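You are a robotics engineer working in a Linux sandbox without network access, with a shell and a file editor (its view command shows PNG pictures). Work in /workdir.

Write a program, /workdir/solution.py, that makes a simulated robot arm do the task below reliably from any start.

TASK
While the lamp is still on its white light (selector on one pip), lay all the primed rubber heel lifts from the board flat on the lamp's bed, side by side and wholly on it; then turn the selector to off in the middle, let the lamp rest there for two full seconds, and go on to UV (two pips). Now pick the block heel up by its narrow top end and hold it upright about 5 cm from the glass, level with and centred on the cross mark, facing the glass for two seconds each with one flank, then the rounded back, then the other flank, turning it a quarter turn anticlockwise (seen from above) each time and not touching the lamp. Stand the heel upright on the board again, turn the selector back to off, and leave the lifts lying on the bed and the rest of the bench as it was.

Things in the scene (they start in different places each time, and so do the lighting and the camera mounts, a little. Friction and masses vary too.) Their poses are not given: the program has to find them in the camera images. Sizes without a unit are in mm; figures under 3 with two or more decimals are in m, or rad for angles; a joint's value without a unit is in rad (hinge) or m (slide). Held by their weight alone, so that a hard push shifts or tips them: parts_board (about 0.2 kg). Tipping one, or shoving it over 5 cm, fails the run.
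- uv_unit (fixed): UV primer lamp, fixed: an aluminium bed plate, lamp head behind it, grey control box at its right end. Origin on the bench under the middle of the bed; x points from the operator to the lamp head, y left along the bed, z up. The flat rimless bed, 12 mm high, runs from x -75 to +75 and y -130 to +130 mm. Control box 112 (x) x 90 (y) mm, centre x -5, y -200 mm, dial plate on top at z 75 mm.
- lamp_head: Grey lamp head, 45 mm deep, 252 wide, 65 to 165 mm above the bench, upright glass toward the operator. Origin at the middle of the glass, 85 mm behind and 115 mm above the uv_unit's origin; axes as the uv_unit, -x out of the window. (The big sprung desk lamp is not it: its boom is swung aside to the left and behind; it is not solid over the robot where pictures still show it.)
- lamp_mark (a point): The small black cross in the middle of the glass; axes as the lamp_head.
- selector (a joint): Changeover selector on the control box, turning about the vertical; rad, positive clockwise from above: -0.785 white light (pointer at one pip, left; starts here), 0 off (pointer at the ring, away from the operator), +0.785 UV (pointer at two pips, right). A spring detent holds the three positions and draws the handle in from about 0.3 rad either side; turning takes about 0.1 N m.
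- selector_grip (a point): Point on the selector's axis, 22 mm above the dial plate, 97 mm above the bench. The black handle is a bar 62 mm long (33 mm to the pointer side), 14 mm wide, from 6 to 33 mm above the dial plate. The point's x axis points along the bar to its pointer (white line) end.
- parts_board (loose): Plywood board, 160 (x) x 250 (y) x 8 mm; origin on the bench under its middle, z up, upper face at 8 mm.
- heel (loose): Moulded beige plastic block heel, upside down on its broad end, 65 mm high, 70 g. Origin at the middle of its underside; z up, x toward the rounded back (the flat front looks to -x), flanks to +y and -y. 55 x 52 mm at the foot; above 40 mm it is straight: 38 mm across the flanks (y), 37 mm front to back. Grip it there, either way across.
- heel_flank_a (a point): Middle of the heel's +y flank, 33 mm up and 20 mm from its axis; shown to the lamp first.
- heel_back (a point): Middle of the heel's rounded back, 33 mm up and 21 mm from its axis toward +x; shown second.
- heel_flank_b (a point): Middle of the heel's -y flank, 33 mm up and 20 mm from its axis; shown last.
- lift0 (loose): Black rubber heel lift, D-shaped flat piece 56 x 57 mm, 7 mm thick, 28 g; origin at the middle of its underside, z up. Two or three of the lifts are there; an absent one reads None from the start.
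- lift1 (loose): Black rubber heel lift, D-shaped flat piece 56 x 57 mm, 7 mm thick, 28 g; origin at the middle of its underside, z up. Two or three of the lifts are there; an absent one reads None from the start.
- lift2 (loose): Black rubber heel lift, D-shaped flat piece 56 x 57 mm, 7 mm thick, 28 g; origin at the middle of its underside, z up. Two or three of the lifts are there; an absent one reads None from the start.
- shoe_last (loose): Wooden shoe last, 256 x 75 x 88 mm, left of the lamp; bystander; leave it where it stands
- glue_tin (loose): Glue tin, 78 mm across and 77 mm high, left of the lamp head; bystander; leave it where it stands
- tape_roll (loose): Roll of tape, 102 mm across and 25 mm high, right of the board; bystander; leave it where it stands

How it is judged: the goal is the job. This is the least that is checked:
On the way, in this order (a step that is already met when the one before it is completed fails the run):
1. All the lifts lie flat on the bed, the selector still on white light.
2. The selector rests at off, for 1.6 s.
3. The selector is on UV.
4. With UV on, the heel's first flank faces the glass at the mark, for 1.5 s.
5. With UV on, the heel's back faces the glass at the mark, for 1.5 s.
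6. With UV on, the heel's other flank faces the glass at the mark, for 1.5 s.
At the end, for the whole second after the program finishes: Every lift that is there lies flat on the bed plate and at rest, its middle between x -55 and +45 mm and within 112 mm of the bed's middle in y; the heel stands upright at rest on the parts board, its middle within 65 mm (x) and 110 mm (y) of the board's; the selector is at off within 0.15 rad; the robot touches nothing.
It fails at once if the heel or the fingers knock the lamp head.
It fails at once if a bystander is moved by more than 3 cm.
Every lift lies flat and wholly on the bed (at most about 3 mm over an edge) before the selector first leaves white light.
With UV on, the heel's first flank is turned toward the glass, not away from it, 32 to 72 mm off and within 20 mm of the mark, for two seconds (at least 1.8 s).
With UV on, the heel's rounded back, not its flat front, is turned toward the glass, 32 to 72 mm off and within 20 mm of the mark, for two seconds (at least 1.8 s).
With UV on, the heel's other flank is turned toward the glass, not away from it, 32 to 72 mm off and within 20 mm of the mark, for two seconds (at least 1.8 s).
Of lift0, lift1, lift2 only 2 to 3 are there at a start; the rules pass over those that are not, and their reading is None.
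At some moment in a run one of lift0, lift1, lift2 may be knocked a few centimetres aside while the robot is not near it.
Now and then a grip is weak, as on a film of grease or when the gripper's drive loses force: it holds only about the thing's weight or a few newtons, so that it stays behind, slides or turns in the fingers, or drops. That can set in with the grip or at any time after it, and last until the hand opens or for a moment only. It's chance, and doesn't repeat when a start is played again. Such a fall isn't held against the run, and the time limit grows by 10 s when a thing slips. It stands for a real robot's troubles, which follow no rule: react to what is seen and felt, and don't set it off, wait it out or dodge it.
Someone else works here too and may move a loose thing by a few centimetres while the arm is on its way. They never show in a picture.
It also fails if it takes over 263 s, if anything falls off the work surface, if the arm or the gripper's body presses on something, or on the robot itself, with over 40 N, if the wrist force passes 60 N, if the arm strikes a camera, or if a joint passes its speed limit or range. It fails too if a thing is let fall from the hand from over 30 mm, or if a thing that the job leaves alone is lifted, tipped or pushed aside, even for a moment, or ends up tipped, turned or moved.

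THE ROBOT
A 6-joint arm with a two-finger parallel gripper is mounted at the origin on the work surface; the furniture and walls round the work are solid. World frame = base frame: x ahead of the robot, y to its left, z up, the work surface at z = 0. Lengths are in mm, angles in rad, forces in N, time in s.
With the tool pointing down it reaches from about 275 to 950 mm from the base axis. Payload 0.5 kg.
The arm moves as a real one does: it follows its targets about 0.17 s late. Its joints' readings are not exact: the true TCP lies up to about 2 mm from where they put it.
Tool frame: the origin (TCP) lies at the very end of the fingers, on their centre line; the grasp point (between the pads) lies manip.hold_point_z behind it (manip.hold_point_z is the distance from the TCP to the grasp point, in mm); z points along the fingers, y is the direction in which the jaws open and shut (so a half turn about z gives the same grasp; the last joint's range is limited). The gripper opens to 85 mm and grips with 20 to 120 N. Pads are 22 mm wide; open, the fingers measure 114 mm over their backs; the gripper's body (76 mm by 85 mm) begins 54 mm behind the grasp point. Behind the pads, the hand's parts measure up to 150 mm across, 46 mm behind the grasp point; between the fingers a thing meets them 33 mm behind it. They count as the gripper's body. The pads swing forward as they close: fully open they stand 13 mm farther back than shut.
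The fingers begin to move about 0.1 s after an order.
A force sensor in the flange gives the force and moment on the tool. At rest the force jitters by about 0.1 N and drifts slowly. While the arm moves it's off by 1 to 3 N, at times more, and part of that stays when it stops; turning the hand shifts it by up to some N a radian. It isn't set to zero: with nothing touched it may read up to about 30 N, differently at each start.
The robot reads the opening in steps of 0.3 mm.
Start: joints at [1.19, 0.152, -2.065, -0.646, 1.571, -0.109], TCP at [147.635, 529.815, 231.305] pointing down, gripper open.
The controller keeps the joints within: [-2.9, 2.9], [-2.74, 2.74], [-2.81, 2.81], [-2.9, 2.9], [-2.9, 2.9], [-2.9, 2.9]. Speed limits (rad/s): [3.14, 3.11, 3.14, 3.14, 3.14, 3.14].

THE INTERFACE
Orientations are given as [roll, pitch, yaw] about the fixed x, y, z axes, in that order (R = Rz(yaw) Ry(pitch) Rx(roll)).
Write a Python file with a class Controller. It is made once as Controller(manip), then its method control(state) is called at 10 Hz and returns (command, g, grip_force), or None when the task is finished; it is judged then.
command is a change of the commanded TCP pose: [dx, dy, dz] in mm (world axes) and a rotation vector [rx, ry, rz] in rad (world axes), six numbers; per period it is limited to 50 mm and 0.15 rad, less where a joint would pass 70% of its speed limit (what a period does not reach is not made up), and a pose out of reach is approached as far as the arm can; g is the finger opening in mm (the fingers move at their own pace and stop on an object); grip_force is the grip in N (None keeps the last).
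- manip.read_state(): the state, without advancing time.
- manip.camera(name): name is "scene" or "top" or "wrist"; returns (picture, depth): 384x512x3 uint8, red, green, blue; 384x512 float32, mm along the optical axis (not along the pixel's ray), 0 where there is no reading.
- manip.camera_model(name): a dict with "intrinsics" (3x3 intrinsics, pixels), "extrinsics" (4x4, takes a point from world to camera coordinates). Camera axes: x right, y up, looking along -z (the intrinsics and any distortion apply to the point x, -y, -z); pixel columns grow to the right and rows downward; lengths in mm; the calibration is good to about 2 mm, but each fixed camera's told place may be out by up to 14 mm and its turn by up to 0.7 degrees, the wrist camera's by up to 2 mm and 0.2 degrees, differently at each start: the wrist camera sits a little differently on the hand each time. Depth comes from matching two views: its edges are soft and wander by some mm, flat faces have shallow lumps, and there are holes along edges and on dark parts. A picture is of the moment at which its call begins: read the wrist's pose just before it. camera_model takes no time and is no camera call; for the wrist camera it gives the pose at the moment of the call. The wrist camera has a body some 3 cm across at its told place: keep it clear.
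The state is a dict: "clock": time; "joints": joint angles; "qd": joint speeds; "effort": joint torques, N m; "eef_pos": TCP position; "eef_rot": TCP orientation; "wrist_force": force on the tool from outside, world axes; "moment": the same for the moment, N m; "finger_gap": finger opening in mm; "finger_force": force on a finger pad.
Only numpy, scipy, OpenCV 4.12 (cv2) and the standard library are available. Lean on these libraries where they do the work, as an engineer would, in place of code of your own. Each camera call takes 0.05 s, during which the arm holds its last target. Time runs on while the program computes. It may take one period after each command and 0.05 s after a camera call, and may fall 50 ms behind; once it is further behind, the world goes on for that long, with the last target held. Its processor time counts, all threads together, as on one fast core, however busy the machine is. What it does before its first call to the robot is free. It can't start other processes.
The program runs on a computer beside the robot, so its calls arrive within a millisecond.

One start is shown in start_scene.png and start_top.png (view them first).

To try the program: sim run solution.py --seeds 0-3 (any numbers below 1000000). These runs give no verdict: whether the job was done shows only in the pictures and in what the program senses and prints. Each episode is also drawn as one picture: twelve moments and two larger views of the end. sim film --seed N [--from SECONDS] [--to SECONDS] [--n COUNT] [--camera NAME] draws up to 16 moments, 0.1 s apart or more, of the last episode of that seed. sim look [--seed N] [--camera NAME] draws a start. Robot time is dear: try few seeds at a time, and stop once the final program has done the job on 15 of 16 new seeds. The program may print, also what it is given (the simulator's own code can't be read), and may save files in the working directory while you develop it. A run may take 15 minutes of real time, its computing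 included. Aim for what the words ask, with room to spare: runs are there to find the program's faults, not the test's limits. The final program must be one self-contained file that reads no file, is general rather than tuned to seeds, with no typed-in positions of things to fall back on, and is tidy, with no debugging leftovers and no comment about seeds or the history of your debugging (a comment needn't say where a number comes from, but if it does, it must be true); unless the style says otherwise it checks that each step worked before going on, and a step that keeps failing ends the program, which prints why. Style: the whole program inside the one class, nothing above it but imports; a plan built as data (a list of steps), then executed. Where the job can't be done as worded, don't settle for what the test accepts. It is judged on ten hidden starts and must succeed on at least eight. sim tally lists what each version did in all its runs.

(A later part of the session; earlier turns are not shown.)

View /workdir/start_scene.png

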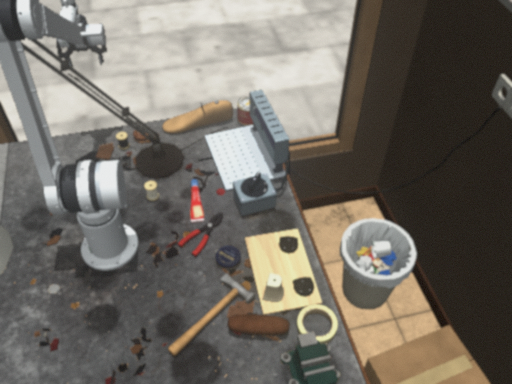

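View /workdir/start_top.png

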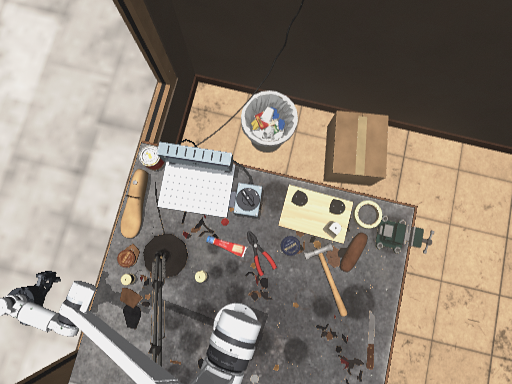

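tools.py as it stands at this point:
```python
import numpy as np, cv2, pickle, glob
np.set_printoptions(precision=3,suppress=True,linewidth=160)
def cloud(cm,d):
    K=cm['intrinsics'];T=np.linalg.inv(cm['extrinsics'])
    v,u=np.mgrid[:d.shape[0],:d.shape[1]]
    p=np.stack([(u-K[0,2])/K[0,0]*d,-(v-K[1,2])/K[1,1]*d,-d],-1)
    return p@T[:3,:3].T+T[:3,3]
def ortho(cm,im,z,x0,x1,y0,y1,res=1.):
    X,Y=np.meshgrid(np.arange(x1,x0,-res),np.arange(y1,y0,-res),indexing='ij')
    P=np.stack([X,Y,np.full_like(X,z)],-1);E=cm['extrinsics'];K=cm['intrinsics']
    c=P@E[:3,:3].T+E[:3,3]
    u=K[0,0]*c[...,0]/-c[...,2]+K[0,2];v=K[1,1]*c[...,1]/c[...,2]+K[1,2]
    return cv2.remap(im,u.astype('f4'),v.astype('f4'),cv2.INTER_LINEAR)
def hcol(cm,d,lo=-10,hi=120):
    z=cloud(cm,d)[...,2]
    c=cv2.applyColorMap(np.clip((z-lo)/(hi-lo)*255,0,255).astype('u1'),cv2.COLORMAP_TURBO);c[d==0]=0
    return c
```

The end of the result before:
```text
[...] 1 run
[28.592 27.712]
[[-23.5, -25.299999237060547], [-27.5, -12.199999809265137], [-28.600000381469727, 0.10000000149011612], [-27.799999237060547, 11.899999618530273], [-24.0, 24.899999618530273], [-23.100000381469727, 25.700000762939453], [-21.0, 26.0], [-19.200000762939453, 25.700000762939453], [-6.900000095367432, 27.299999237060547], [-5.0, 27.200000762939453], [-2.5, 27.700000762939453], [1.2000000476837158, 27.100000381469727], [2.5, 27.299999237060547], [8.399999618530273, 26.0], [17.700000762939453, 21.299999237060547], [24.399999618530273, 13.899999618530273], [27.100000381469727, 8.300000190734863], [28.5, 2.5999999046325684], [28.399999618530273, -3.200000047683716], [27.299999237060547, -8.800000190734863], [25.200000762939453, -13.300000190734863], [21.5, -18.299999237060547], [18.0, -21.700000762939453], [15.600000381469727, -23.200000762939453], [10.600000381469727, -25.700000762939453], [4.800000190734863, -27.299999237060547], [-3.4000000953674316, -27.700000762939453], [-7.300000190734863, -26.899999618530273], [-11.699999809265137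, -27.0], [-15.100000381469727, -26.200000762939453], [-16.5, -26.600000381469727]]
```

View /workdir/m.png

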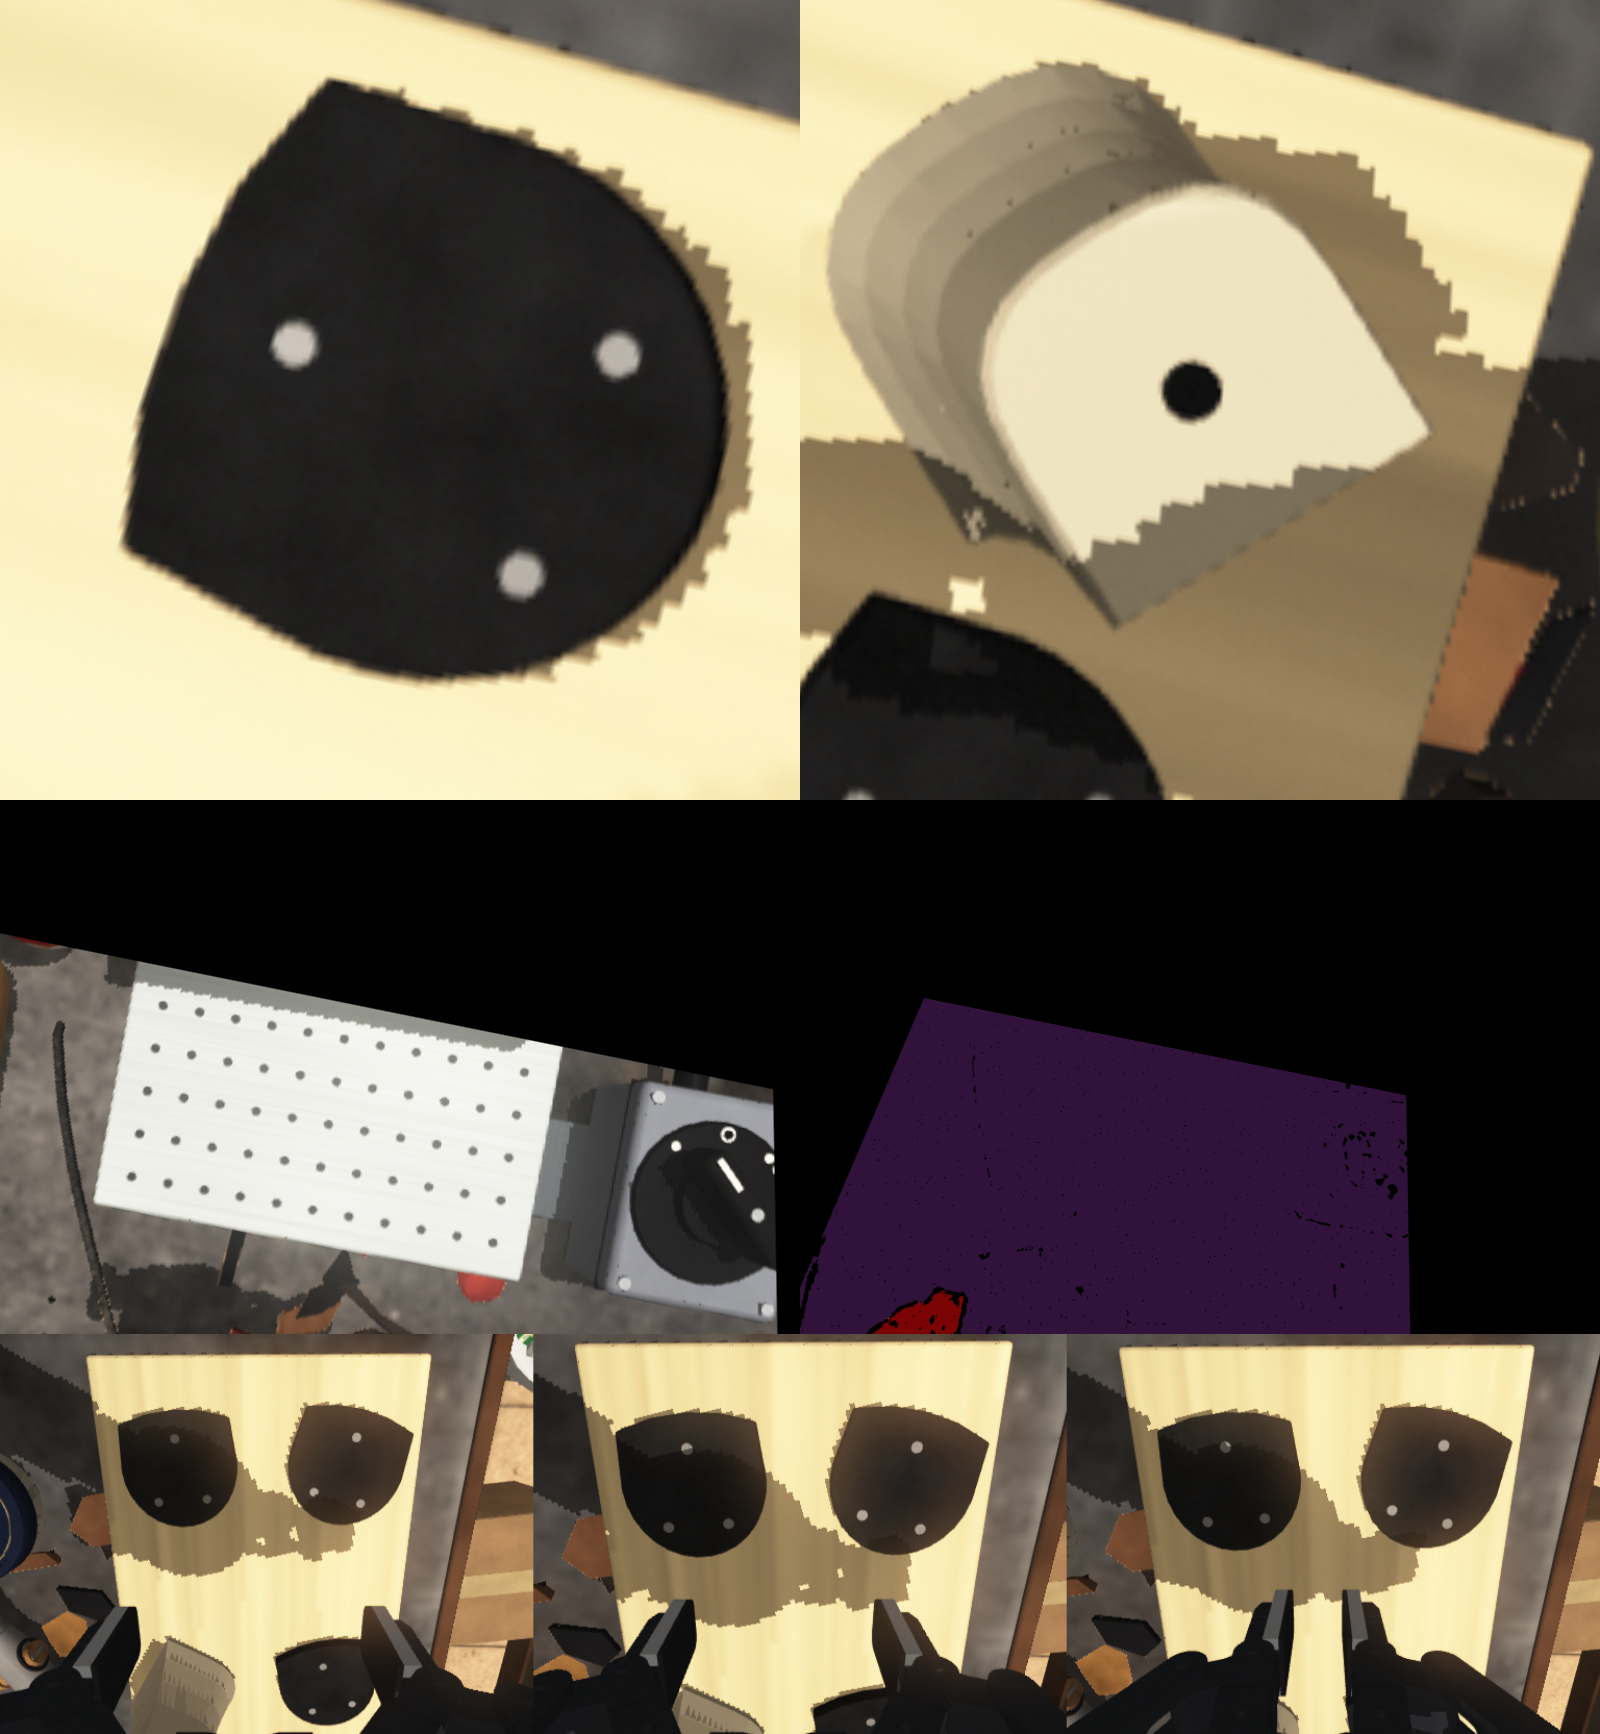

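```bash
cd /workdir; cat > solution.py <<'E'
import cv2
import numpy as np
from scipy import ndimage, optimize
from scipy.spatial.transform import Rotation
from types import SimpleNamespace


class Controller:
    """Lays the heel lifts on the lamp's bed, switches to UV and shows the heel to the lamp.

    The plan is a list of steps. Each step is a generator that yields one command per
    period and raises RuntimeError when its own check fails; it is then tried again.
    Lengths are in mm. A pose is (x, y, yaw) on the bench; the tool points down.
    """

    PERIOD = 0.1
    TRIES = 6
    WHITE, OFF, UV = -0.785, 0.0, 0.785

    # Outlines seen from above, anticlockwise, each in its own frame.
    LIFT = np.array([(28.5, 0), (27, 9), (23, 16.5), (17.5, 22), (9, 26.5), (-2, 28), (-23.5, 25.5),
                     (-27.5, 12), (-28.5, 0), (-27.5, -12), (-23.5, -25.5), (-2, -28), (9, -26.5),
                     (17.5, -22), (23, -16.5), (27, -9)])
    HEEL_TOP = np.array([(18.5, 0), (17.5, 8), (14.5, 14), (10, 17.5), (4, 19), (-18.5, 18.5),
                         (-18.5, -18.5), (4, -19), (10, -17.5), (14.5, -14), (17.5, -8)])
    CORNERS = np.array([(1., 1.), (-1., 1.), (-1., -1.), (1., -1.)])
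    BED, BOARD = CORNERS * (75, 130), CORNERS * (80, 125)
    HEAD, BOX, BAR = CORNERS * (22.5, 126), CORNERS * (56, 45), CORNERS * (31, 7)

    # The lamp, in the frame of the UV unit.
    GLASS_X, MARK_Z, HEAD_TOP, BED_TOP = 85, 115, 165, 12
    BOX_AT, BAR_TOP = (-5, -200), 108
    DETOUR = ((-112, -275), (-112, -135))   # loads pass in front of the control box
    ROW_X = -8

    LIFT_THICK, LIFT_WIDTH, LIFT_OPEN = 7, 56, 72
    HEEL_HIGH, HEEL_WIDTH, HEEL_OPEN = 65, 38, 66
    HEEL_BITE = 23                          # length of the heel between the pads
    FACE_Z, FACE_OUT, FACE_GAP = 33, 20.5, 51
    TRAVEL_Z, CARRY_Z = 205, 85

    def __init__(self, manip):
        self.manip = manip
        self.plan = [
            ("find the lamp and the board", self.find_bench),
            ("lay the lifts on the bed", self.lay_lifts),
            ("turn the selector to off", self.set_selector, self.OFF),
            ("let the lamp rest", self.wait, 2.5),
            ("turn the selector to UV", self.set_selector, self.UV),
            ("show the first flank", self.show_heel, -np.pi / 2),
            ("show the back", self.show_heel, 0.0),
            ("show the other flank", self.show_heel, np.pi / 2),
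            ("stand the heel on the board", self.return_heel),
            ("turn the selector back to off", self.set_selector, self.OFF),
            ("check the heel", self.check_heel),
            ("check the lifts", self.lay_lifts),
        ]
        self.steps = None
        self.opening, self.grip_force = 85, 20
        self.held = None
        self.lift_count = 0
        self.laid = []

    # ------------------------------------------------------------------ execution

    def control(self, state):
        self.state = state
        if self.steps is None:
            self.target = np.append(state["eef_pos"], state["eef_rot"][2])
            self.steps = self.execute()
        return next(self.steps, None)

    def execute(self):
        for name, step, *args in self.plan:
            fault = None
            for _ in range(self.TRIES):
                try:
                    if fault:
                        yield from self.free_hand()
                    yield from step(*args)
                    break
                except RuntimeError as error:
                    fault = error
                    self.report(f"{name}: {fault}")
            else:
                self.report(f"stopped, could not {name}: {fault}")
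                return
            self.report(f"done: {name}")

    def report(self, text):
        print(f"{self.state['clock']:6.1f} s  {text}")

    @staticmethod
    def require(condition, fault):
        if not condition:
            raise RuntimeError(fault)

    # ------------------------------------------------------------------ geometry

    @staticmethod
    def turned(points, angle):
        c, s = np.cos(angle), np.sin(angle)
        return np.asarray(points, float) @ np.array([[c, s], [-s, c]])

    def to_world(self, pose, points):
        return self.turned(points, pose[2]) + pose[:2]

    def to_local(self, pose, points):
        return self.turned(np.asarray(points)[..., :2] - pose[:2], -pose[2])

    @staticmethod
    def wrap(angle, period=2 * np.pi):
        return (angle + period / 2) % period - period / 2

    @staticmethod
    def setback(gap):
        """How far the fingertips stand behind the TCP at an opening."""
        return 57 - np.sqrt(57 ** 2 - (gap / 2 - 6) ** 2)

    @staticmethod
    def neutral_yaw(xy):
        """The tool yaw at which the last joint is in the middle of its range."""
        return np.arctan2(xy[1], xy[0]) - np.arcsin(60 / np.hypot(xy[0], xy[1]))

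    def wrist_room(self, xy, yaw):
        return 2.9 - abs(yaw - self.neutral_yaw(xy))

    def nearest_turn(self, xy, yaw):
        middle = self.neutral_yaw(xy)
        return middle + self.wrap(yaw - middle)

    def clearance(self, points, pose, z, gap):
        """Sideways room between obstacle points and the hand on its way down to height z."""
        local = self.to_local(pose, points)
        x, y, up = local[:, 0], np.abs(local[:, 1]), points[:, 2] - z
        parts = [(-11, 11, gap / 2, gap / 2 + 15, self.setback(gap)),   # x and |y| ranges, underside
                 (-18, 18, 0, gap / 2 + 24, 36),
                 (-20, 20, 0, gap / 2 + 33, 50),
                 (-38, 38, 0, 43, 66),
                 (0, 98, 0, 22, 115)]
        room = np.full(len(points), np.inf)
        for x0, x1, y0, y1, underside in parts:
            away = np.hypot(x - np.clip(x, x0, x1), y - np.clip(y, y0, y1))
            room = np.minimum(room, np.where(up > underside, away, np.inf))
        return np.sort(np.append(room, [np.inf] * 4))[3]

    def lamp_points(self):
        """Points along the top edge of the glass and over the control box."""
        glass = [(self.GLASS_X - 3, y, self.HEAD_TOP) for y in range(-128, 129, 2)]
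        box = [(self.BOX_AT[0] + x, self.BOX_AT[1] + y, self.BAR_TOP if np.hypot(x, y) < 36 else 75)
               for x in range(-56, 57, 4) for y in range(-44, 45, 4)]
        points = np.array(glass + box, float)
        points[:, :2] = self.to_world(self.lamp, points[:, :2])
        return points

    # ------------------------------------------------------------------ seeing

    def look(self, camera="wrist"):
        """A picture with a world point for each pixel; the robot's own fingers are masked."""
        state = self.manip.read_state()
        model = self.manip.camera_model(camera)
        picture, depth = self.manip.camera(camera)
        K, E = np.asarray(model["intrinsics"]), np.asarray(model["extrinsics"])
        hole_size, nearest = ndimage.distance_transform_edt(depth <= 0, return_indices=True)
        depth = cv2.medianBlur(depth[tuple(nearest)], 5)
        v, u = np.indices(depth.shape, dtype=np.float32)
        rays = np.dstack([(u - K[0, 2]) / K[0, 0] * depth, (K[1, 2] - v) / K[1, 1] * depth, -depth])
        to_world = np.linalg.inv(E)
        tool = np.eye(4)
        tool[:3, :3] = Rotation.from_euler("xyz", state["eef_rot"]).as_matrix()
        tool[:3, 3] = state["eef_pos"]
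        points = cv2.transform(rays.astype(np.float32), to_world[:3])
        in_tool = cv2.transform(points, np.linalg.inv(tool)[:3])
        across, half_gap = np.abs(in_tool[..., 1]), state["finger_gap"] / 2
        fingers = (np.abs(in_tool[..., 0]) < 25) & (in_tool[..., 2] < 3) & (across < half_gap + 40)
        fingers &= (across > half_gap - 1) | (in_tool[..., 2] < -48)
        seen = (hole_size < 12) & (cv2.dilate(fingers.astype(np.uint8), np.ones((11, 11))) == 0)
        return SimpleNamespace(K=K, E=E, rgb=picture.astype(np.float32), points=points, z=points[..., 2],
                               grey=cv2.cvtColor(picture, cv2.COLOR_RGB2GRAY), in_tool=in_tool,
                               seen=seen, pixel=depth / K[0, 0])

    def fit(self, view, mask, z, outline, centre, reach, yaws, cell, known=True):
        """Match an outline lying at height z to a pixel mask: (pose, score up to 1)."""
        evidence = (np.where(mask, 1, -1) * (view.seen & known)).astype(np.float32)
        radius = int(np.linalg.norm(outline, axis=1).max() / cell) + 5
        half = radius + int(reach / cell)
        corner = np.asarray(centre[:2], float) - half * cell
        grid = np.array([[cell, 0, corner[0]], [0, cell, corner[1]], [0, 0, z], [0, 0, 1]])
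        homography = view.K @ np.diag([1, -1, -1]) @ view.E[:3] @ grid
        flat = cv2.warpPerspective(evidence, homography, (2 * half + 1,) * 2,
                                   flags=cv2.INTER_LINEAR | cv2.WARP_INVERSE_MAP)
        best = (-np.inf, None)
        for yaw in yaws:
            inside = np.zeros((2 * radius + 1,) * 2, np.uint8)
            polygon = (self.turned(outline, yaw) / cell + radius) * 16
            cv2.fillPoly(inside, [np.round(polygon).astype(np.int32)], 1, shift=4)
            rim = cv2.dilate(inside, cv2.getStructuringElement(cv2.MORPH_ELLIPSE, (7, 7))) - inside
            template = (inside / inside.sum() - rim / rim.sum()).astype(np.float32)
            _, score, _, at = cv2.minMaxLoc(cv2.matchTemplate(flat, template, cv2.TM_CCORR))
            if score > best[0]:
                best = (score, np.append(corner + (np.array(at) + radius) * cell, yaw))

        edge, normal = [], []
        for a, b in zip(outline, np.roll(outline, -1, axis=0)):
            length = np.linalg.norm(b - a)
            count = int(length / cell / 1.5) + 1
            edge += [a + (b - a) * (i + 0.5) / count for i in range(count)]
            normal += [self.turned(b - a, -np.pi / 2) / length] * count
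        probes = np.array(edge) + np.array([-1.5, 1.5])[:, None, None] * cell * np.array(normal)
        smooth = cv2.GaussianBlur(flat, (0, 0), 1.0)
        unit = np.array([cell, cell, 1 / radius])

        def misfit(shift):
            at = ((self.to_world(best[1] + shift * unit, probes) - corner) / cell).astype(np.float32)
            within, without = cv2.remap(smooth, at, None, cv2.INTER_CUBIC).mean(axis=1)
            return float(without - within) / 2

        result = optimize.minimize(misfit, np.zeros(3), method="Nelder-Mead", options={
            "initial_simplex": np.vstack([np.zeros(3), np.eye(3)]), "xatol": 0.05, "fatol": 0.002})
        return best[1] + result.x * unit, min(best[0] / 2, -result.fun / 0.8)

    def within(self, view, pose, half_x, half_y):
        local = np.abs(self.to_local(pose, view.points))
        return view.seen & (local[..., 0] < half_x) & (local[..., 1] < half_y)

    @staticmethod
    def plane(points):
        """Height at the origin and the two slopes of the plane through the points."""
        design = np.column_stack([np.ones(len(points)), points[:, :2]])
        return np.linalg.lstsq(design, points[:, 2], rcond=None)[0]

    @staticmethod
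    def wood(view):
        red, green, blue = cv2.split(view.rgb)
        return (green > 70) & (green > 1.12 * blue) & (green > 0.8 * red)

    def see_board(self, view):
        mask = self.wood(view) & (view.z > 3) & (view.z < 14)
        pose, score = self.fit(view, mask, 8, self.BOARD, self.board, 70,
                               self.board[2] + np.arange(-0.4, 0.41, 0.05), 3, known=view.z < 14)
        self.require(score > 0.35, "the board is not in sight")
        self.board = pose

    def see_lifts(self, view):
        """Dark D shapes that stand a few millimetres proud of what they lie on."""
        height = np.clip(view.z, 0, None)
        side = int(75 / np.median(view.pixel[view.seen])) | 1
        rise = cv2.morphologyEx(height, cv2.MORPH_TOPHAT, np.ones((side, side), np.uint8))
        mask = (view.grey < 105) & (rise > 3.5) & (view.z < 45) & view.seen
        mask = ndimage.binary_fill_holes(cv2.morphologyEx(mask.astype(np.uint8), cv2.MORPH_OPEN,
                                                          np.ones((5, 5), np.uint8)))
        count, labels = cv2.connectedComponents(mask.astype(np.uint8))
        areas = np.bincount(labels.ravel(), view.pixel.ravel() ** 2, count)
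        lifts = []
        for label in np.flatnonzero(areas[1:] > 1400) + 1:
            blob, left = labels == label, labels == label
            while (view.pixel[left] ** 2).sum() > 1400:
                points = view.points[left]
                low, high = points[:, :2].min(axis=0), points[:, :2].max(axis=0)
                pose, score = self.fit(view, left, np.median(points[:, 2]), self.LIFT, (low + high) / 2,
                                       max(6, (high - low).max() / 2 - 22), np.arange(0, 6.28, 0.2), 1.5,
                                       known=(left | ~blob) & (view.z < 45))
                spread = np.linalg.norm(view.points[..., :2] - pose[:2], axis=2)
                core = left & (spread < 20)
                if score < 0.55 or core.sum() < 50 or np.median(rise[core]) > 18:
                    break
                top, *slope = self.plane(view.points[core] - np.append(pose[:2], 0))
                lifts.append(SimpleNamespace(pose=pose, top=top, tilt=np.hypot(*slope), score=score))
                left = left & (spread > 30)
        return lifts

    def see_heel(self, view, near, reach):
        """The heel, if it stands upright near a place: its pose and the height of its top."""
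        close = view.seen & (np.linalg.norm(view.points[..., :2] - near[:2], axis=2) < reach)
        high = close & (view.z > 58) & (view.z < 92) & (view.grey > 45)
        high &= ~self.within(view, np.append(self.to_world(self.lamp, self.BOX_AT), self.lamp[2]), 62, 51)
        high = ndimage.binary_fill_holes(high)
        count, labels = cv2.connectedComponents(high.astype(np.uint8))
        areas = np.bincount(labels.ravel(), view.pixel.ravel() ** 2, count)
        heels = []
        for label in np.flatnonzero((areas[1:] > 700) & (areas[1:] < 3500)) + 1:
            blob = labels == label
            top = np.percentile(view.z[blob], 70)
            face = blob & (view.z > top - 5)
            centre = view.points[face][:, :2].mean(axis=0)
            pose, score = self.fit(view, face, top, self.HEEL_TOP, centre, 8, np.arange(0, 6.28, 0.1), 0.8)
            core = face & (np.linalg.norm(view.points[..., :2] - pose[:2], axis=2) < 13)
            if score > 0.55:
                top, *slope = self.plane(view.points[core] - np.append(pose[:2], 0))
                heels.append(SimpleNamespace(pose=pose, top=top, tilt=np.hypot(*slope), score=score))
        return max(heels, key=lambda heel: heel.score, default=None)

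    def see_selector(self, view):
        """The selector's axis, its angle and the height of the top of its bar."""
        guess = self.to_world(self.lamp, self.BOX_AT)
        bar = self.within(view, np.append(guess, 0), 45, 45) & (np.abs(view.z - self.BAR_TOP) < 12)
        self.require(bar.sum() > 200, "the selector is not in sight")
        top = np.percentile(view.z[bar], 70)
        pose, score = self.fit(view, bar, top, self.BAR, guess, 12,
                               self.lamp[2] + np.arange(-1.2, 1.21, 0.08), 1)
        self.require(score > 0.4, "the selector's bar is not clear in the picture")
        return self.to_world(pose, (-2, 0)), self.lamp[2] - pose[2], top

    # ------------------------------------------------------------------ moving

    def command(self, target, trim=np.zeros(6)):
        change = np.asarray(target) - self.target
        self.target = np.array(target, float)
        return np.array([*change[:3], 0, 0, change[3]]) + trim, self.opening, self.grip_force

    def check_hold(self):
        if self.held and self.state["finger_gap"] < self.held.gap - 8:
            name, self.held = self.held.name, None
            raise RuntimeError(f"the {name} slipped out of the fingers")

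    def wait(self, seconds):
        until = self.state["clock"] + seconds
        while self.state["clock"] < until - 1e-3:
            yield self.command(self.target)
            self.check_hold()

    def move(self, *waypoints, speed=300):
        """Follow (x, y, z, yaw) waypoints with rounded corners; stop on an unexpected push."""
        points = np.array([self.target, *waypoints], float)
        legs = np.diff(points, axis=0)
        spans = np.maximum(np.linalg.norm(legs[:, :3], axis=1) / speed, np.abs(legs[:, 3]) / 1.2)
        times = np.append(0, np.cumsum(spans + 1e-6))
        ticks = np.linspace(0, times[-1], int(np.ceil(times[-1] / self.PERIOD)) + 1)
        path = np.column_stack([np.interp(ticks, times, column) for column in points.T])
        path = np.pad(path, ((2, 2), (0, 0)), mode="edge")
        path = ndimage.convolve1d(path, np.array([1, 2, 2, 2, 1]) / 8, axis=0, mode="nearest")
        rest = self.state["wrist_force"][2]
        for point in path[1:]:
            yield self.command(point)
            self.check_hold()
            if self.state["wrist_force"][2] - rest > 15 and legs[-1, 2] <= 0:
                yield self.command(np.append(self.state["eef_pos"] + (0, 0, 5), self.target[3]))
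                raise RuntimeError("the hand met something on its way")

    def settle(self):
        """Let the arm catch up, then take out what is left of its error."""
        yield from self.wait(0.4)
        wanted = Rotation.from_euler("xyz", (np.pi, 0, self.target[3]))
        error = wanted * Rotation.from_euler("xyz", self.state["eef_rot"]).inv()
        trim = np.append(self.target[:3] - self.state["eef_pos"], error.as_rotvec())
        if np.linalg.norm(trim[:3]) > 1 or np.linalg.norm(trim[3:]) > 0.01:
            yield self.command(self.target, trim)
            yield from self.wait(0.2)

    def move_z(self, z, speed=200):
        yield from self.move((*self.target[:2], z, self.target[3]), speed=speed)

    def fly(self, xy, z, yaw):
        """Take the empty hand to a place, above everything on the bench."""
        if np.linalg.norm(self.target[:2] - xy[:2]) > 12 or abs(self.target[3] - yaw) > 0.2:
            if self.target[2] < self.TRAVEL_Z - 1:
                yield from self.move_z(self.TRAVEL_Z, 300)
            yield from self.move((*xy[:2], max(z, self.TRAVEL_Z), yaw), speed=350)
        if np.abs(self.target - (*xy[:2], z, yaw)).max() > 1e-3:
            yield from self.move((*xy[:2], z, yaw))
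        yield from self.settle()

    def carry(self, xy, yaw, z):
        """Take a load to a place, low over the bench and round the control box."""
        level = self.CARRY_Z
        if self.target[2] < level - 1:
            yield from self.move_z(level, 120)
        here, there = self.to_local(self.lamp, self.target), self.to_local(self.lamp, xy)
        route = [self.DETOUR[i] for i in np.argsort([abs(y - here[1]) for _, y in self.DETOUR])
                 if min(here[1], there[1]) < self.DETOUR[i][1] < max(here[1], there[1])]
        if here[0] > 5 and here[1] > -160:
            yield from self.move((*self.to_world(self.lamp, (-10, here[1])), *self.target[2:]), speed=150)
        places = [*(self.to_world(self.lamp, point) for point in route), xy[:2]]
        along = np.cumsum(np.linalg.norm(np.diff([self.target[:2], *places], axis=0), axis=1)) + 1e-6
        yaws = self.target[3] + (yaw - self.target[3]) * along / along[-1]
        heights = [level] * len(route) + [z]
        yield from self.move(*((*p, h, a) for p, h, a in zip(places, heights, yaws)), speed=200)
        yield from self.settle()

    def feel_down(self, expected, lowest):
        """Creep down onto a surface; the TCP's height at contact, or None if there is none."""
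        yield from self.move_z(expected + 3.5, 60)
        yield from self.wait(0.3)
        rest = self.state["wrist_force"][2]
        while self.target[2] > lowest:
            yield self.command(self.target - (0, 0, 0.45, 0))
            self.check_hold()
            if self.state["wrist_force"][2] - rest > 2.5:
                contact = self.state["eef_pos"][2]
                yield self.command(self.target + (0, 0, 1.0, 0))
                return contact
        return None

    def set_fingers(self, opening, force=None):
        self.opening, self.grip_force = opening, force or self.grip_force
        yield from self.wait(0.3)
        for _ in range(20):
            before = self.state["finger_gap"]
            yield self.command(self.target)
            if abs(self.state["finger_gap"] - before) < 0.4:
                break

    def grip(self, name, width, force, below):
        """Close on a thing whose underside lies `below` under the TCP."""
        yield from self.set_fingers(0, force)
        yield from self.wait(0.2)
        gap = self.state["finger_gap"]
        self.require(abs(gap - width) < 7, f"the fingers closed to {gap:.0f} mm, not on the {name}")
        self.held = SimpleNamespace(name=name, gap=gap, below=below, grip=None)

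    def put_down(self, surface):
        """Lower the load until it is felt to stand on a surface, and let go."""
        expected = surface + self.held.below
        yield from self.move_z(expected + 12, 120)
        yield from self.feel_down(expected, expected - 6)
        yield from self.let_go()

    def let_go(self):
        self.held = None
        yield from self.set_fingers(min(85, self.state["finger_gap"] + 12))
        yield from self.move_z(self.target[2] + 30, 120)

    def free_hand(self):
        """After a fault: stand any load down where it is and back the hand off."""
        yield from self.wait(0.3)
        if self.held:
            yield from self.put_down(self.BED_TOP)
        elif self.opening == 0:
            yield from self.let_go()

    # ------------------------------------------------------------------ the lamp

    def find_bench(self):
        view = self.look("top")
        middle, half_turn = (450, 0), np.arange(-np.pi / 2, np.pi / 2, 0.08)
        head, score = self.fit(view, np.abs(view.z - self.HEAD_TOP) < 30, self.HEAD_TOP, self.HEAD,
                               middle, 500, half_turn, 5)
        self.require(score > 0.5, "the lamp head is not in the top picture")
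        self.lamp = np.append(self.to_world(head, (-self.GLASS_X - 22.5, 0)), head[2])
        self.board, score = self.fit(view, self.wood(view) & (np.abs(view.z - 8) < 30), 8, self.BOARD,
                                     middle, 500, half_turn, 5)
        self.require(score > 0.4, "the board is not in the top picture")

        yield from self.move_z(280)
        view = yield from self.view_bed(260)
        bed = (np.abs(view.z - self.BED_TOP - 1) < 6) & (view.grey > 80)
        self.lamp, score = self.fit(view, bed, self.BED_TOP + 1, self.BED, self.lamp, 40,
                                    self.lamp[2] + np.arange(-0.15, 0.16, 0.03), 2, known=view.z < 30)
        self.require(score > 0.5, "the bed is not clear in the picture")
        self.bed_z = float(np.median(view.z[self.within(view, self.lamp, 50, 110)]))

    def view_bed(self, z=None):
        yield from self.fly(self.to_world(self.lamp, (-25, 0)), z or self.TRAVEL_Z, self.lamp[2])
        return self.look()

    def view_board(self):
        yield from self.fly(self.to_world(self.board, (-5, 0)), 230, self.board[2])
        view = self.look()
        self.see_board(view)
        return view

    def view_selector(self, angle):
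        self.opening = 50
        yield from self.fly(self.to_world(self.lamp, self.BOX_AT), 145, self.lamp[2] - angle)
        return self.see_selector(self.look())

    def set_selector(self, goal):
        """Turn the selector to a detent, let go and see that it is there."""
        axis, angle, top = yield from self.view_selector(self.selector)
        self.selector = angle
        if abs(angle - goal) > 0.12:
            self.opening = 32
            yield from self.move((*axis, top + 10, self.lamp[2] - angle))
            yield from self.move_z(top - 20, 60)
            yield from self.settle()
            rest = self.state["wrist_force"][:2].copy()
            closing = [(gap, angle) for gap in np.linspace(22, 12, 9)] + [(0, angle)] * 2
            turning = [(0, a) for a in np.linspace(angle, goal, 16)] + [(0, goal)] * 4
            self.grip_force = 25
            for self.opening, at in closing + turning:
                push = self.state["wrist_force"][:2] - rest
                give = np.clip(0.02 * (push - np.clip(push, -3, 3)), -0.6, 0.6)
                yield self.command((*(self.target[:2] + give), self.target[2], self.lamp[2] - at))
            yield from self.set_fingers(32)
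            self.selector = goal
            _, self.selector, _ = yield from self.view_selector(goal)
        self.require(abs(self.selector - goal) < 0.12, f"the selector stands at {self.selector:.2f} rad")

    selector = WHITE

    # ------------------------------------------------------------------ the lifts

    def lay_lifts(self):
        """Bring lifts to the bed until all of them are seen to lie well on it."""
        for _ in range(8):
            stray = yield from self.find_stray_lift()
            if stray is None:
                return
            yield from self.pick_lift(*stray)
            yield from self.place_lift()
        raise RuntimeError("the lifts do not stay on the bed")

    def lies_well(self, lift):
        outline = self.to_local(self.lamp, self.to_world(lift.pose, self.LIFT))
        flat = abs(lift.top - self.bed_z - self.LIFT_THICK) < 3 and lift.tilt < 0.08
        return flat and (np.abs(outline) < (72, 127)).all() and outline[:, 0].max() < 68

    def find_stray_lift(self):
        """A lift that still has to be moved and the view it was seen in, or None."""
        on_bed = []
        if self.lift_count:
            view = yield from self.view_bed()
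            on_bed = [lift for lift in self.see_lifts(view)
                      if (np.abs(self.to_local(self.lamp, lift.pose)) < (125, 165)).all()]
            strays = [lift for lift in on_bed if not self.lies_well(lift)]
            stray = max(strays, key=lambda lift: lift.top, default=None)
            self.laid = [lift for lift in on_bed if lift is not stray]
            if stray:
                return stray, view
            if len(on_bed) >= self.lift_count:
                return None

        view = yield from self.view_board()
        lifts = [lift for lift in self.see_lifts(view)
                 if (np.abs(self.to_local(self.board, lift.pose)) < (115, 160)).all()]
        self.lift_count = max(self.lift_count, len(lifts) + len(on_bed), 2)
        if not lifts:
            for point in self.DETOUR:
                yield from self.fly(self.to_world(self.lamp, point), self.TRAVEL_Z, self.lamp[2])
                view = self.look()
                lifts = [lift for lift in self.see_lifts(view) if lift.score > 0.65
                         and all(np.linalg.norm(lift.pose[:2] - o.pose[:2]) > 20 for o in on_bed)]
                if lifts:
                    break
        self.require(lifts, "a lift is missing")
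        return max(lifts, key=lambda lift: min(self.lift_grasp(lift, view)[1], 15)), view

    def lift_grasp(self, lift, view):
        """The best tool pose for gripping a lift, and the room the hand has there."""
        spread = np.linalg.norm(view.points[..., :2] - lift.pose[:2], axis=2)
        own = np.abs(self.to_local(lift.pose, view.points)).max(axis=2) < 32
        obstacle = view.seen & (spread < 125) & (view.z > lift.top - 3.5) & ~(own & (view.z < lift.top + 10))
        points = np.vstack([view.points[::2, ::2][obstacle[::2, ::2]], self.lamp_points()])
        z = lift.top - self.LIFT_THICK - self.setback(self.LIFT_OPEN)
        options = []
        for quarter in range(4):
            for skew in (0, -0.35, 0.35):
                yaw = self.nearest_turn(lift.pose, lift.pose[2] + quarter * np.pi / 2 + skew)
                if self.wrist_room(lift.pose, yaw) < 0.1:
                    continue
                across = self.turned(self.LIFT, lift.pose[2] - yaw)[:, 1]
                pose = np.append(lift.pose[:2], yaw)
                pose[:2] = self.to_world(pose, (0, (across.max() + across.min()) / 2))
                room = self.clearance(points, pose, z, self.LIFT_OPEN)
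                merit = min(room, 12) - 10 * abs(skew) + 2 * (quarter % 2) - abs(yaw - self.target[3])
                options.append((merit, pose, room))
        return max(options, key=lambda option: option[0])[1:]

    def find_again(self, lift):
        view = self.look()
        distance = lambda other: np.linalg.norm(other.pose[:2] - lift.pose[:2])
        found = min(self.see_lifts(view), key=distance, default=None)
        self.require(found and distance(found) < 8, "the lift has been moved")
        return found

    def pick_lift(self, lift, view):
        pose, room = self.lift_grasp(lift, view)
        self.require(room > 1, "there is no room for the fingers beside the lift")
        offset = pose[:2] - lift.pose[:2]
        self.opening = self.LIFT_OPEN
        yield from self.fly(pose, 100, pose[2])
        lift = self.find_again(lift)
        yield from self.move((*(lift.pose[:2] + offset), lift.top + 14, pose[2]), speed=150)
        yield from self.settle()
        lift = self.find_again(lift)
        yield from self.move((*(lift.pose[:2] + offset), lift.top + 2, pose[2]), speed=100)
        expected = lift.top - self.LIFT_THICK - self.setback(self.LIFT_OPEN)
        contact = yield from self.feel_down(expected, expected - 3)
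        surface = (expected if contact is None else contact) + self.setback(self.LIFT_OPEN)
        z = surface + 0.8 - self.setback(self.LIFT_WIDTH)
        yield from self.move_z(z)
        yield from self.grip("lift", self.LIFT_WIDTH, 40, z - surface)

    def free_spot(self, obstacles):
        """The place on the bed nearest to the next one in the row that is free of obstacles."""
        row = np.linspace(1, -1, self.lift_count) * 36 * (self.lift_count - 1)
        spots = [(x, y) for x in (self.ROW_X, -24, -40) for y in range(-96, 97, 6)]
        spots.sort(key=lambda s: 2 * abs(s[0] - self.ROW_X) + np.abs(row - s[1]).min() - 0.01 * s[1])
        local = self.to_local(self.lamp, obstacles)
        for spot in spots:
            dx, dy = np.abs(local - spot).T
            if ((np.hypot(dx, dy) < 38) | ((dx < 54) & (dy < 15))).sum() < 4:
                return spot
        raise RuntimeError("there is no room on the bed")

    def place_lift(self):
        yaw = self.lamp[2] + np.pi / 2
        disc = np.vstack([self.LIFT * scale for scale in np.linspace(0.2, 1, 17)])
        obstacles = np.vstack([np.empty((0, 2))] + [self.to_world(lift.pose, disc) for lift in self.laid])
        spot, checked = self.free_spot(obstacles), None
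        while spot != checked:
            checked = spot
            yield from self.carry(self.to_world(self.lamp, (min(spot[0], -20), max(spot[1] - 60, -110))),
                                  yaw, self.CARRY_Z)
            view = self.look()
            raised = self.within(view, self.lamp, 70, 125) & (np.abs(view.z - self.bed_z - 10) < 6)
            raised = cv2.erode((raised & (view.grey < 105)).astype(np.uint8), np.ones((5, 5))) > 0
            obstacles = np.vstack([obstacles, view.points[raised][::4, :2]])
            spot = self.free_spot(obstacles)
        yield from self.move((*self.to_world(self.lamp, spot), 45, yaw), speed=150)
        yield from self.put_down(self.bed_z)

    # ------------------------------------------------------------------ the heel

    def find_heel(self):
        view = yield from self.view_board()
        heel = self.see_heel(view, self.board, 190)
        for point in (*self.DETOUR, (-25, 0)):
            if heel is None:
                yield from self.fly(self.to_world(self.lamp, point), 230, self.lamp[2])
                heel = self.see_heel(self.look(), self.target, 150)
        self.require(heel, "the heel is not to be seen standing")
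        return heel

    def heel_grip(self, heel, turns):
        """The tool's yaw relative to the heel that leaves the last joint most room, and that room."""
        station = self.to_world(self.lamp, (self.GLASS_X - self.FACE_GAP - self.FACE_OUT, 0))
        options = []
        for grip in np.arange(-2, 3) * np.pi / 2:
            yaw = self.nearest_turn(heel.pose, heel.pose[2] + grip)
            room = min([self.wrist_room(heel.pose, yaw)]
                       + [self.wrist_room(station, self.lamp[2] + turn + grip) for turn in turns])
            options.append((room, grip))
        return max(options)[::-1]

    def pick_heel(self, turns):
        heel = yield from self.find_heel()
        self.opening = self.HEEL_OPEN
        yaw = self.nearest_turn(heel.pose, self.lamp[2])
        yield from self.fly(heel.pose[:2] - self.turned((55, 0), yaw), 150, yaw)
        heel = self.see_heel(self.look(), heel.pose, 90)
        self.require(heel, "the heel has been moved")
        grip, room = self.heel_grip(heel, turns)
        reachable = room > 0.08
        if not reachable:
            grip = self.wrap(self.lamp[2] - heel.pose[2], np.pi / 2) - self.lamp[2] + heel.pose[2]
            grip = np.round(self.wrap(self.lamp[2] - heel.pose[2]) / (np.pi / 2)) * np.pi / 2
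        yaw = self.nearest_turn(heel.pose, heel.pose[2] + grip)
        yield from self.move((*heel.pose[:2], 150, yaw))
        yield from self.move_z(heel.top + 15)
        yield from self.settle()
        again = self.see_heel(self.look(), heel.pose, 60)
        self.require(again and np.linalg.norm(again.pose[:2] - heel.pose[:2]) < 6, "the heel has been moved")
        z = again.top - self.HEEL_BITE - self.setback(self.HEEL_WIDTH)
        yield from self.move((*again.pose[:2], z, yaw), speed=80)
        yield from self.wait(0.2)
        yield from self.grip("heel", self.HEEL_WIDTH, 60, z - again.top + self.HEEL_HIGH)
        self.held.grip = grip
        if not reachable:
            yield from self.move_z(z + 10, 60)
            yield from self.move((*self.target[:3], self.nearest_turn(heel.pose, self.lamp[2] + grip)))
            yield from self.put_down(z - self.held.below)
            yield from self.pick_heel(turns)

    def heel_in_hand(self):
        """How far the heel has slid down between the pads, and how far it leans."""
        view = self.look()
        x, y, z = cv2.split(view.in_tool)
        face = (np.abs(x) < 12) & (np.abs(y) < 10) & (z > -40) & (z < 10)
        self.require(face.sum() > 200, "the heel is not to be seen in the hand")
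        top, *slope = self.plane(view.in_tool[face])
        return top + self.HEEL_HIGH - self.held.below, np.hypot(*slope)

    def check_heel_seat(self):
        slid, lean = self.heel_in_hand()
        if slid > 5 or lean > 0.12:
            self.held.below += slid
            raise RuntimeError(f"the heel has slid {slid:.0f} mm and leans {lean:.2f} rad in the fingers")

    def show_heel(self, turn):
        """Hold the heel before the mark, turned by `turn` from facing the glass with its back."""
        if not self.held:
            yield from self.pick_heel((turn, np.pi / 2))
            yield from self.carry(self.to_world(self.lamp, (-45, 0)),
                                  self.lamp[2] + turn + self.held.grip, self.CARRY_Z + 5)
            self.check_heel_seat()
        station = self.to_world(self.lamp, (self.GLASS_X - self.FACE_GAP - self.FACE_OUT, 0))
        z = self.bed_z - self.BED_TOP + self.MARK_Z - self.FACE_Z + self.held.below
        yaw = self.lamp[2] + turn + self.held.grip
        yield from self.move((*self.target[:2], z, yaw), (*station, z, yaw), speed=120)
        yield from self.settle()
        self.check_heel_seat()
        yield from self.wait(2.1)
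        self.check_heel_seat()

    def return_heel(self):
        if self.held:
            yield from self.move((*self.to_world(self.lamp, (-45, 0)), *self.target[2:]), speed=120)
        else:
            yield from self.pick_heel(())
        yield from self.carry(self.board, self.board[2], self.CARRY_Z)
        slid, _ = self.heel_in_hand()
        self.held.below += slid
        yield from self.put_down(self.bed_z - 4)

    def check_heel(self):
        heel = yield from self.find_heel()
        if (np.abs(self.to_local(self.board, heel.pose)) > (50, 95)).any() or heel.tilt > 0.08:
            yield from self.return_heel()
            raise RuntimeError("the heel did not stand well on the board")
E
cat > hooks.py <<'E'

import pickle,time,os
Base=Controller
class Controller(Base):
    def __init__(s,m):
        super().__init__(m); s.log=[]; s.views=[]; np.set_printoptions(precision=2,suppress=True,linewidth=200)
        s.tag=None
        cam=m.camera
        class M:
            def __getattr__(_,a): return getattr(m,a)
            def camera(_,n):
                st=m.read_state();cm=m.camera_model(n);r=cam(n);s.views.append((cm,r[0],r[1],st,n));return r
        s.manip=M()
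    def dump(s):
        pickle.dump(dict(log=s.log,views=s.views,lamp=getattr(s,'lamp',None),board=getattr(s,'board',None),bed_z=getattr(s,'bed_z',None)),open('d/run_%s.pkl'%s.tag,'wb'))
    def control(s,st):
        if s.tag is None: s.tag='%05d'%(abs(st['wrist_force']).sum()*1e4%1e5); print('tag',s.tag)
        try: r=super().control(st)
        except Exception: s.dump(); raise
        s.log.append((st,s.target.copy(),s.opening,s.held.name if s.held else None))
        if r is None or st['clock']>258 and not hasattr(s,'dumped'): s.dump(); s.dumped=1
        return r
    def p(s,*a):
        if V: print('   %.1f v%d'%(s.state['clock'],len(s.views)-1),*a)
    def see_lifts(s,v):
        r=super().see_lifts(v); s.p('lifts',' | '.join('%s z%.1f t%.2f s%.2f'%(np.r_[s.to_local(s.lamp,l.pose),l.pose[2]],l.top,l.tilt,l.score) for l in r)); return r
    def see_heel(s,*a):
        r=super().see_heel(*a); s.p('heel',r and (r.pose,'%.1f t%.2f s%.2f'%(r.top,r.tilt,r.score))); return r
    def see_selector(s,v):
        r=super().see_selector(v); s.p('sel',s.to_local(s.lamp,r[0]),'%.2f %.1f'%r[1:]); return r
    def heel_in_hand(s,*a):
        r=super().heel_in_hand(*a); s.p('inhand',np.array(r)); return r
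    def feel_down(s,e,l):
        r=yield from super().feel_down(e,l); s.p('feel %.1f'%e,r and round(r,1)); return r
V=1
E
cat > r.sh <<'E'
cd /workdir; cat solution.py hooks.py > dev.py; [ -n "$Q" ] && echo V=0 >> dev.py; sim run dev.py --seeds $1
E
cat > off.py <<'E'
from tools import *
import solution,time
class M:
    def set(s,v): s.v=v
    def read_state(s): return s.v[3]
    def camera_model(s,n): return s.v[0]
    def camera(s,n): return s.v[1],s.v[2]
m=M();c=solution.Controller(m)
def look(v): m.set(v); return c.look()
E
python3 - <<'E'
from off import *
for f in sorted(glob.glob('d/p1*')):
    o=pickle.load(open(f,'rb'))
    m.set(o['top']);c.state=o['top'][3];c.target=np.array([0,500,200,0.])
    t=time.time();g=c.find_bench();next(g);print(c.lamp,c.board,time.time()-t)
    t=time.time();view=look(o['lamp']);print(time.time()-t)
    bed = (np.abs(view.z - 13) < 6) & (view.grey > 80)
    c.lamp,s=c.fit(view,bed,13,c.BED,c.lamp,40,c.lamp[2]+np.arange(-.15,.16,.03),2,known=view.z<30);print(c.lamp,s)
    for n in('sel','sel2'):
        r=c.see_selector(look(o[n]));print(c.to_local(c.lamp,r[0]),r)
    for n in('board','board2'):
        v=look(o[n]);t=time.time();c.see_board(v);print(c.board,time.time()-t);L=c.see_lifts(v);print(*L,time.time()-t,sep='\n');print(c.see_heel(v,c.board,190),time.time()-t)
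        print([c.lift_grasp(l,v) for l in L],time.time()-t)
E
```

```text
[487.415 162.483  -0.28 ] [ 414.873 -289.339   -0.286] 0.33549022674560547
0.1448369026184082
[476.547 163.431  -0.289] 0.6335888504981995
[  -0.119 -201.806] (array([418.917, -29.972]), np.float64(-0.7806950210128089), np.float32(109.9477))
[   1.518 -200.969] (array([420.725, -29.636]), np.float64(-0.7978883400124716), np.float32(109.97734))
[ 402.116 -292.112   -0.287] 0.12180471420288086
namespace(pose=array([ 459.997, -244.288,    4.296]), top=np.float64(17.39475854813763), tilt=np.float64(0.010024522683345716), score=0.9125543236732483)
namespace(pose=array([ 383.923, -222.514,    4.14 ]), top=np.float64(17.081531513757113), tilt=np.float64(0.01779048586321988), score=0.9098774194717407)
namespace(pose=array([ 350.256, -344.835,    4.316]), top=np.float64(16.647162740180615), tilt=np.float64(0.004827270591008813), score=0.9273882508277893)
1.0962419509887695
namespace(pose=array([ 425.773, -355.027,    0.527]), top=np.float64(75.12067478736634), tilt=np.float64(0.007766704832143514), score=np.float64(0.7734908163547516)) 1.3815770149230957
[(array([ 459.997, -244.288,   -0.417]), np.float64(27.578283767934693)), (array([ 383.923, -222.514,    0.998]), np.float64(2.636404791480075)), (array([ 350.256, -344.835,   -0.397]), np.float64(0.0))] 1.4696178436279297
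[ 401.81  -292.262   -0.287] 0.1199333667755127
namespace(pose=array([ 459.596, -244.293,    4.309]), top=np.float64(17.309795585880977), tilt=np.float64(0.006208520470780373), score=0.9319894313812256)
namespace(pose=array([ 383.456, -222.662,    4.14 ]), top=np.float64(16.89061172351889), tilt=np.float64(0.011040295166309876), score=0.9323081970214844)
namespace(pose=array([ 349.942, -344.816,    4.314]), top=np.float64(16.679908763351147), tilt=np.float64(0.00726007361470942), score=0.8608312010765076)
0.8343234062194824
namespace(pose=array([ 425.764, -355.121,    0.547]), top=np.float64(74.97601572677321), tilt=np.float64(0.009566189336838348), score=0.9264822006225586) 1.1191365718841553
[(array([ 459.596, -244.293,   -0.403]), np.float64(27.74107512044661)), (array([ 383.456, -222.662,   -0.573]), np.float64(0.0)), (array([ 349.942, -344.816,   -0.398]), np.float64(0.0))] 1.2080817222595215
[454.395 140.267  -0.182] [ 387.964 -284.589   -0.234] 0.18191742897033691
0.06515192985534668
[468.584 133.046  -0.18 ] 0.6385251879692078
[  -1.945 -201.447] (array([430.568, -64.79 ]), np.float64(-0.763957306409346), np.float32(109.20598))
[  -2.057 -200.886] (array([430.557, -64.219]), np.float64(-0.7773839925564864), np.float32(109.59801))
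[ 398.057 -301.913   -0.238] 0.1171104907989502
namespace(pose=array([ 455.938, -240.75 ,    4.239]), top=np.float64(16.27303471629428), tilt=np.float64(0.010289883072956706), score=0.9391109943389893)
namespace(pose=array([ 423.622, -364.749,    4.705]), top=np.float64(15.801568452943556), tilt=np.float64(0.007290194173734925), score=0.9235420823097229)
namespace(pose=array([ 377.065, -222.874,    4.578]), top=np.float64(16.108737568197682), tilt=np.float64(0.005519456152548369), score=0.9473283290863037)
0.7858037948608398
namespace(pose=array([ 342.052, -350.642,    5.53 ]), top=np.float64(73.61992847478726), tilt=np.float64(0.014650961275172562), score=np.float64(0.7718894630670547)) 1.0676207542419434
[(array([ 455.938, -240.75 ,   -0.474]), np.float64(42.286614041806565)), (array([ 423.622, -364.749,   -0.008]), np.float64(26.105549636126156)), (array([ 377.065, -222.874,   -0.135]), np.float64(0.0))] 1.1512844562530518
[ 397.751 -302.114   -0.237] 0.11663508415222168
namespace(pose=array([ 455.67 , -241.276,    4.237]), top=np.float64(16.727484420733585), tilt=np.float64(0.011390368275070697), score=0.9473892450332642)
namespace(pose=array([ 423.287, -365.199,    4.702]), top=np.float64(16.183536158705127), tilt=np.float64(0.00513523539329409), score=0.9135626554489136)
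namespace(pose=array([ 377.094, -223.117,    4.507]), top=np.float64(16.40288967823856), tilt=np.float64(0.009659776323628012), score=0.9058585166931152)
0.6950218677520752
None 0.7154281139373779
[(array([ 455.67 , -241.276,   -0.475]), np.float64(35.08971252221535)), (array([ 423.287, -365.199,   -0.011]), np.float64(25.55797942548284)), (array([ 377.094, -223.117,   -0.206]), np.float64(0.0))] 0.7991683483123779
```

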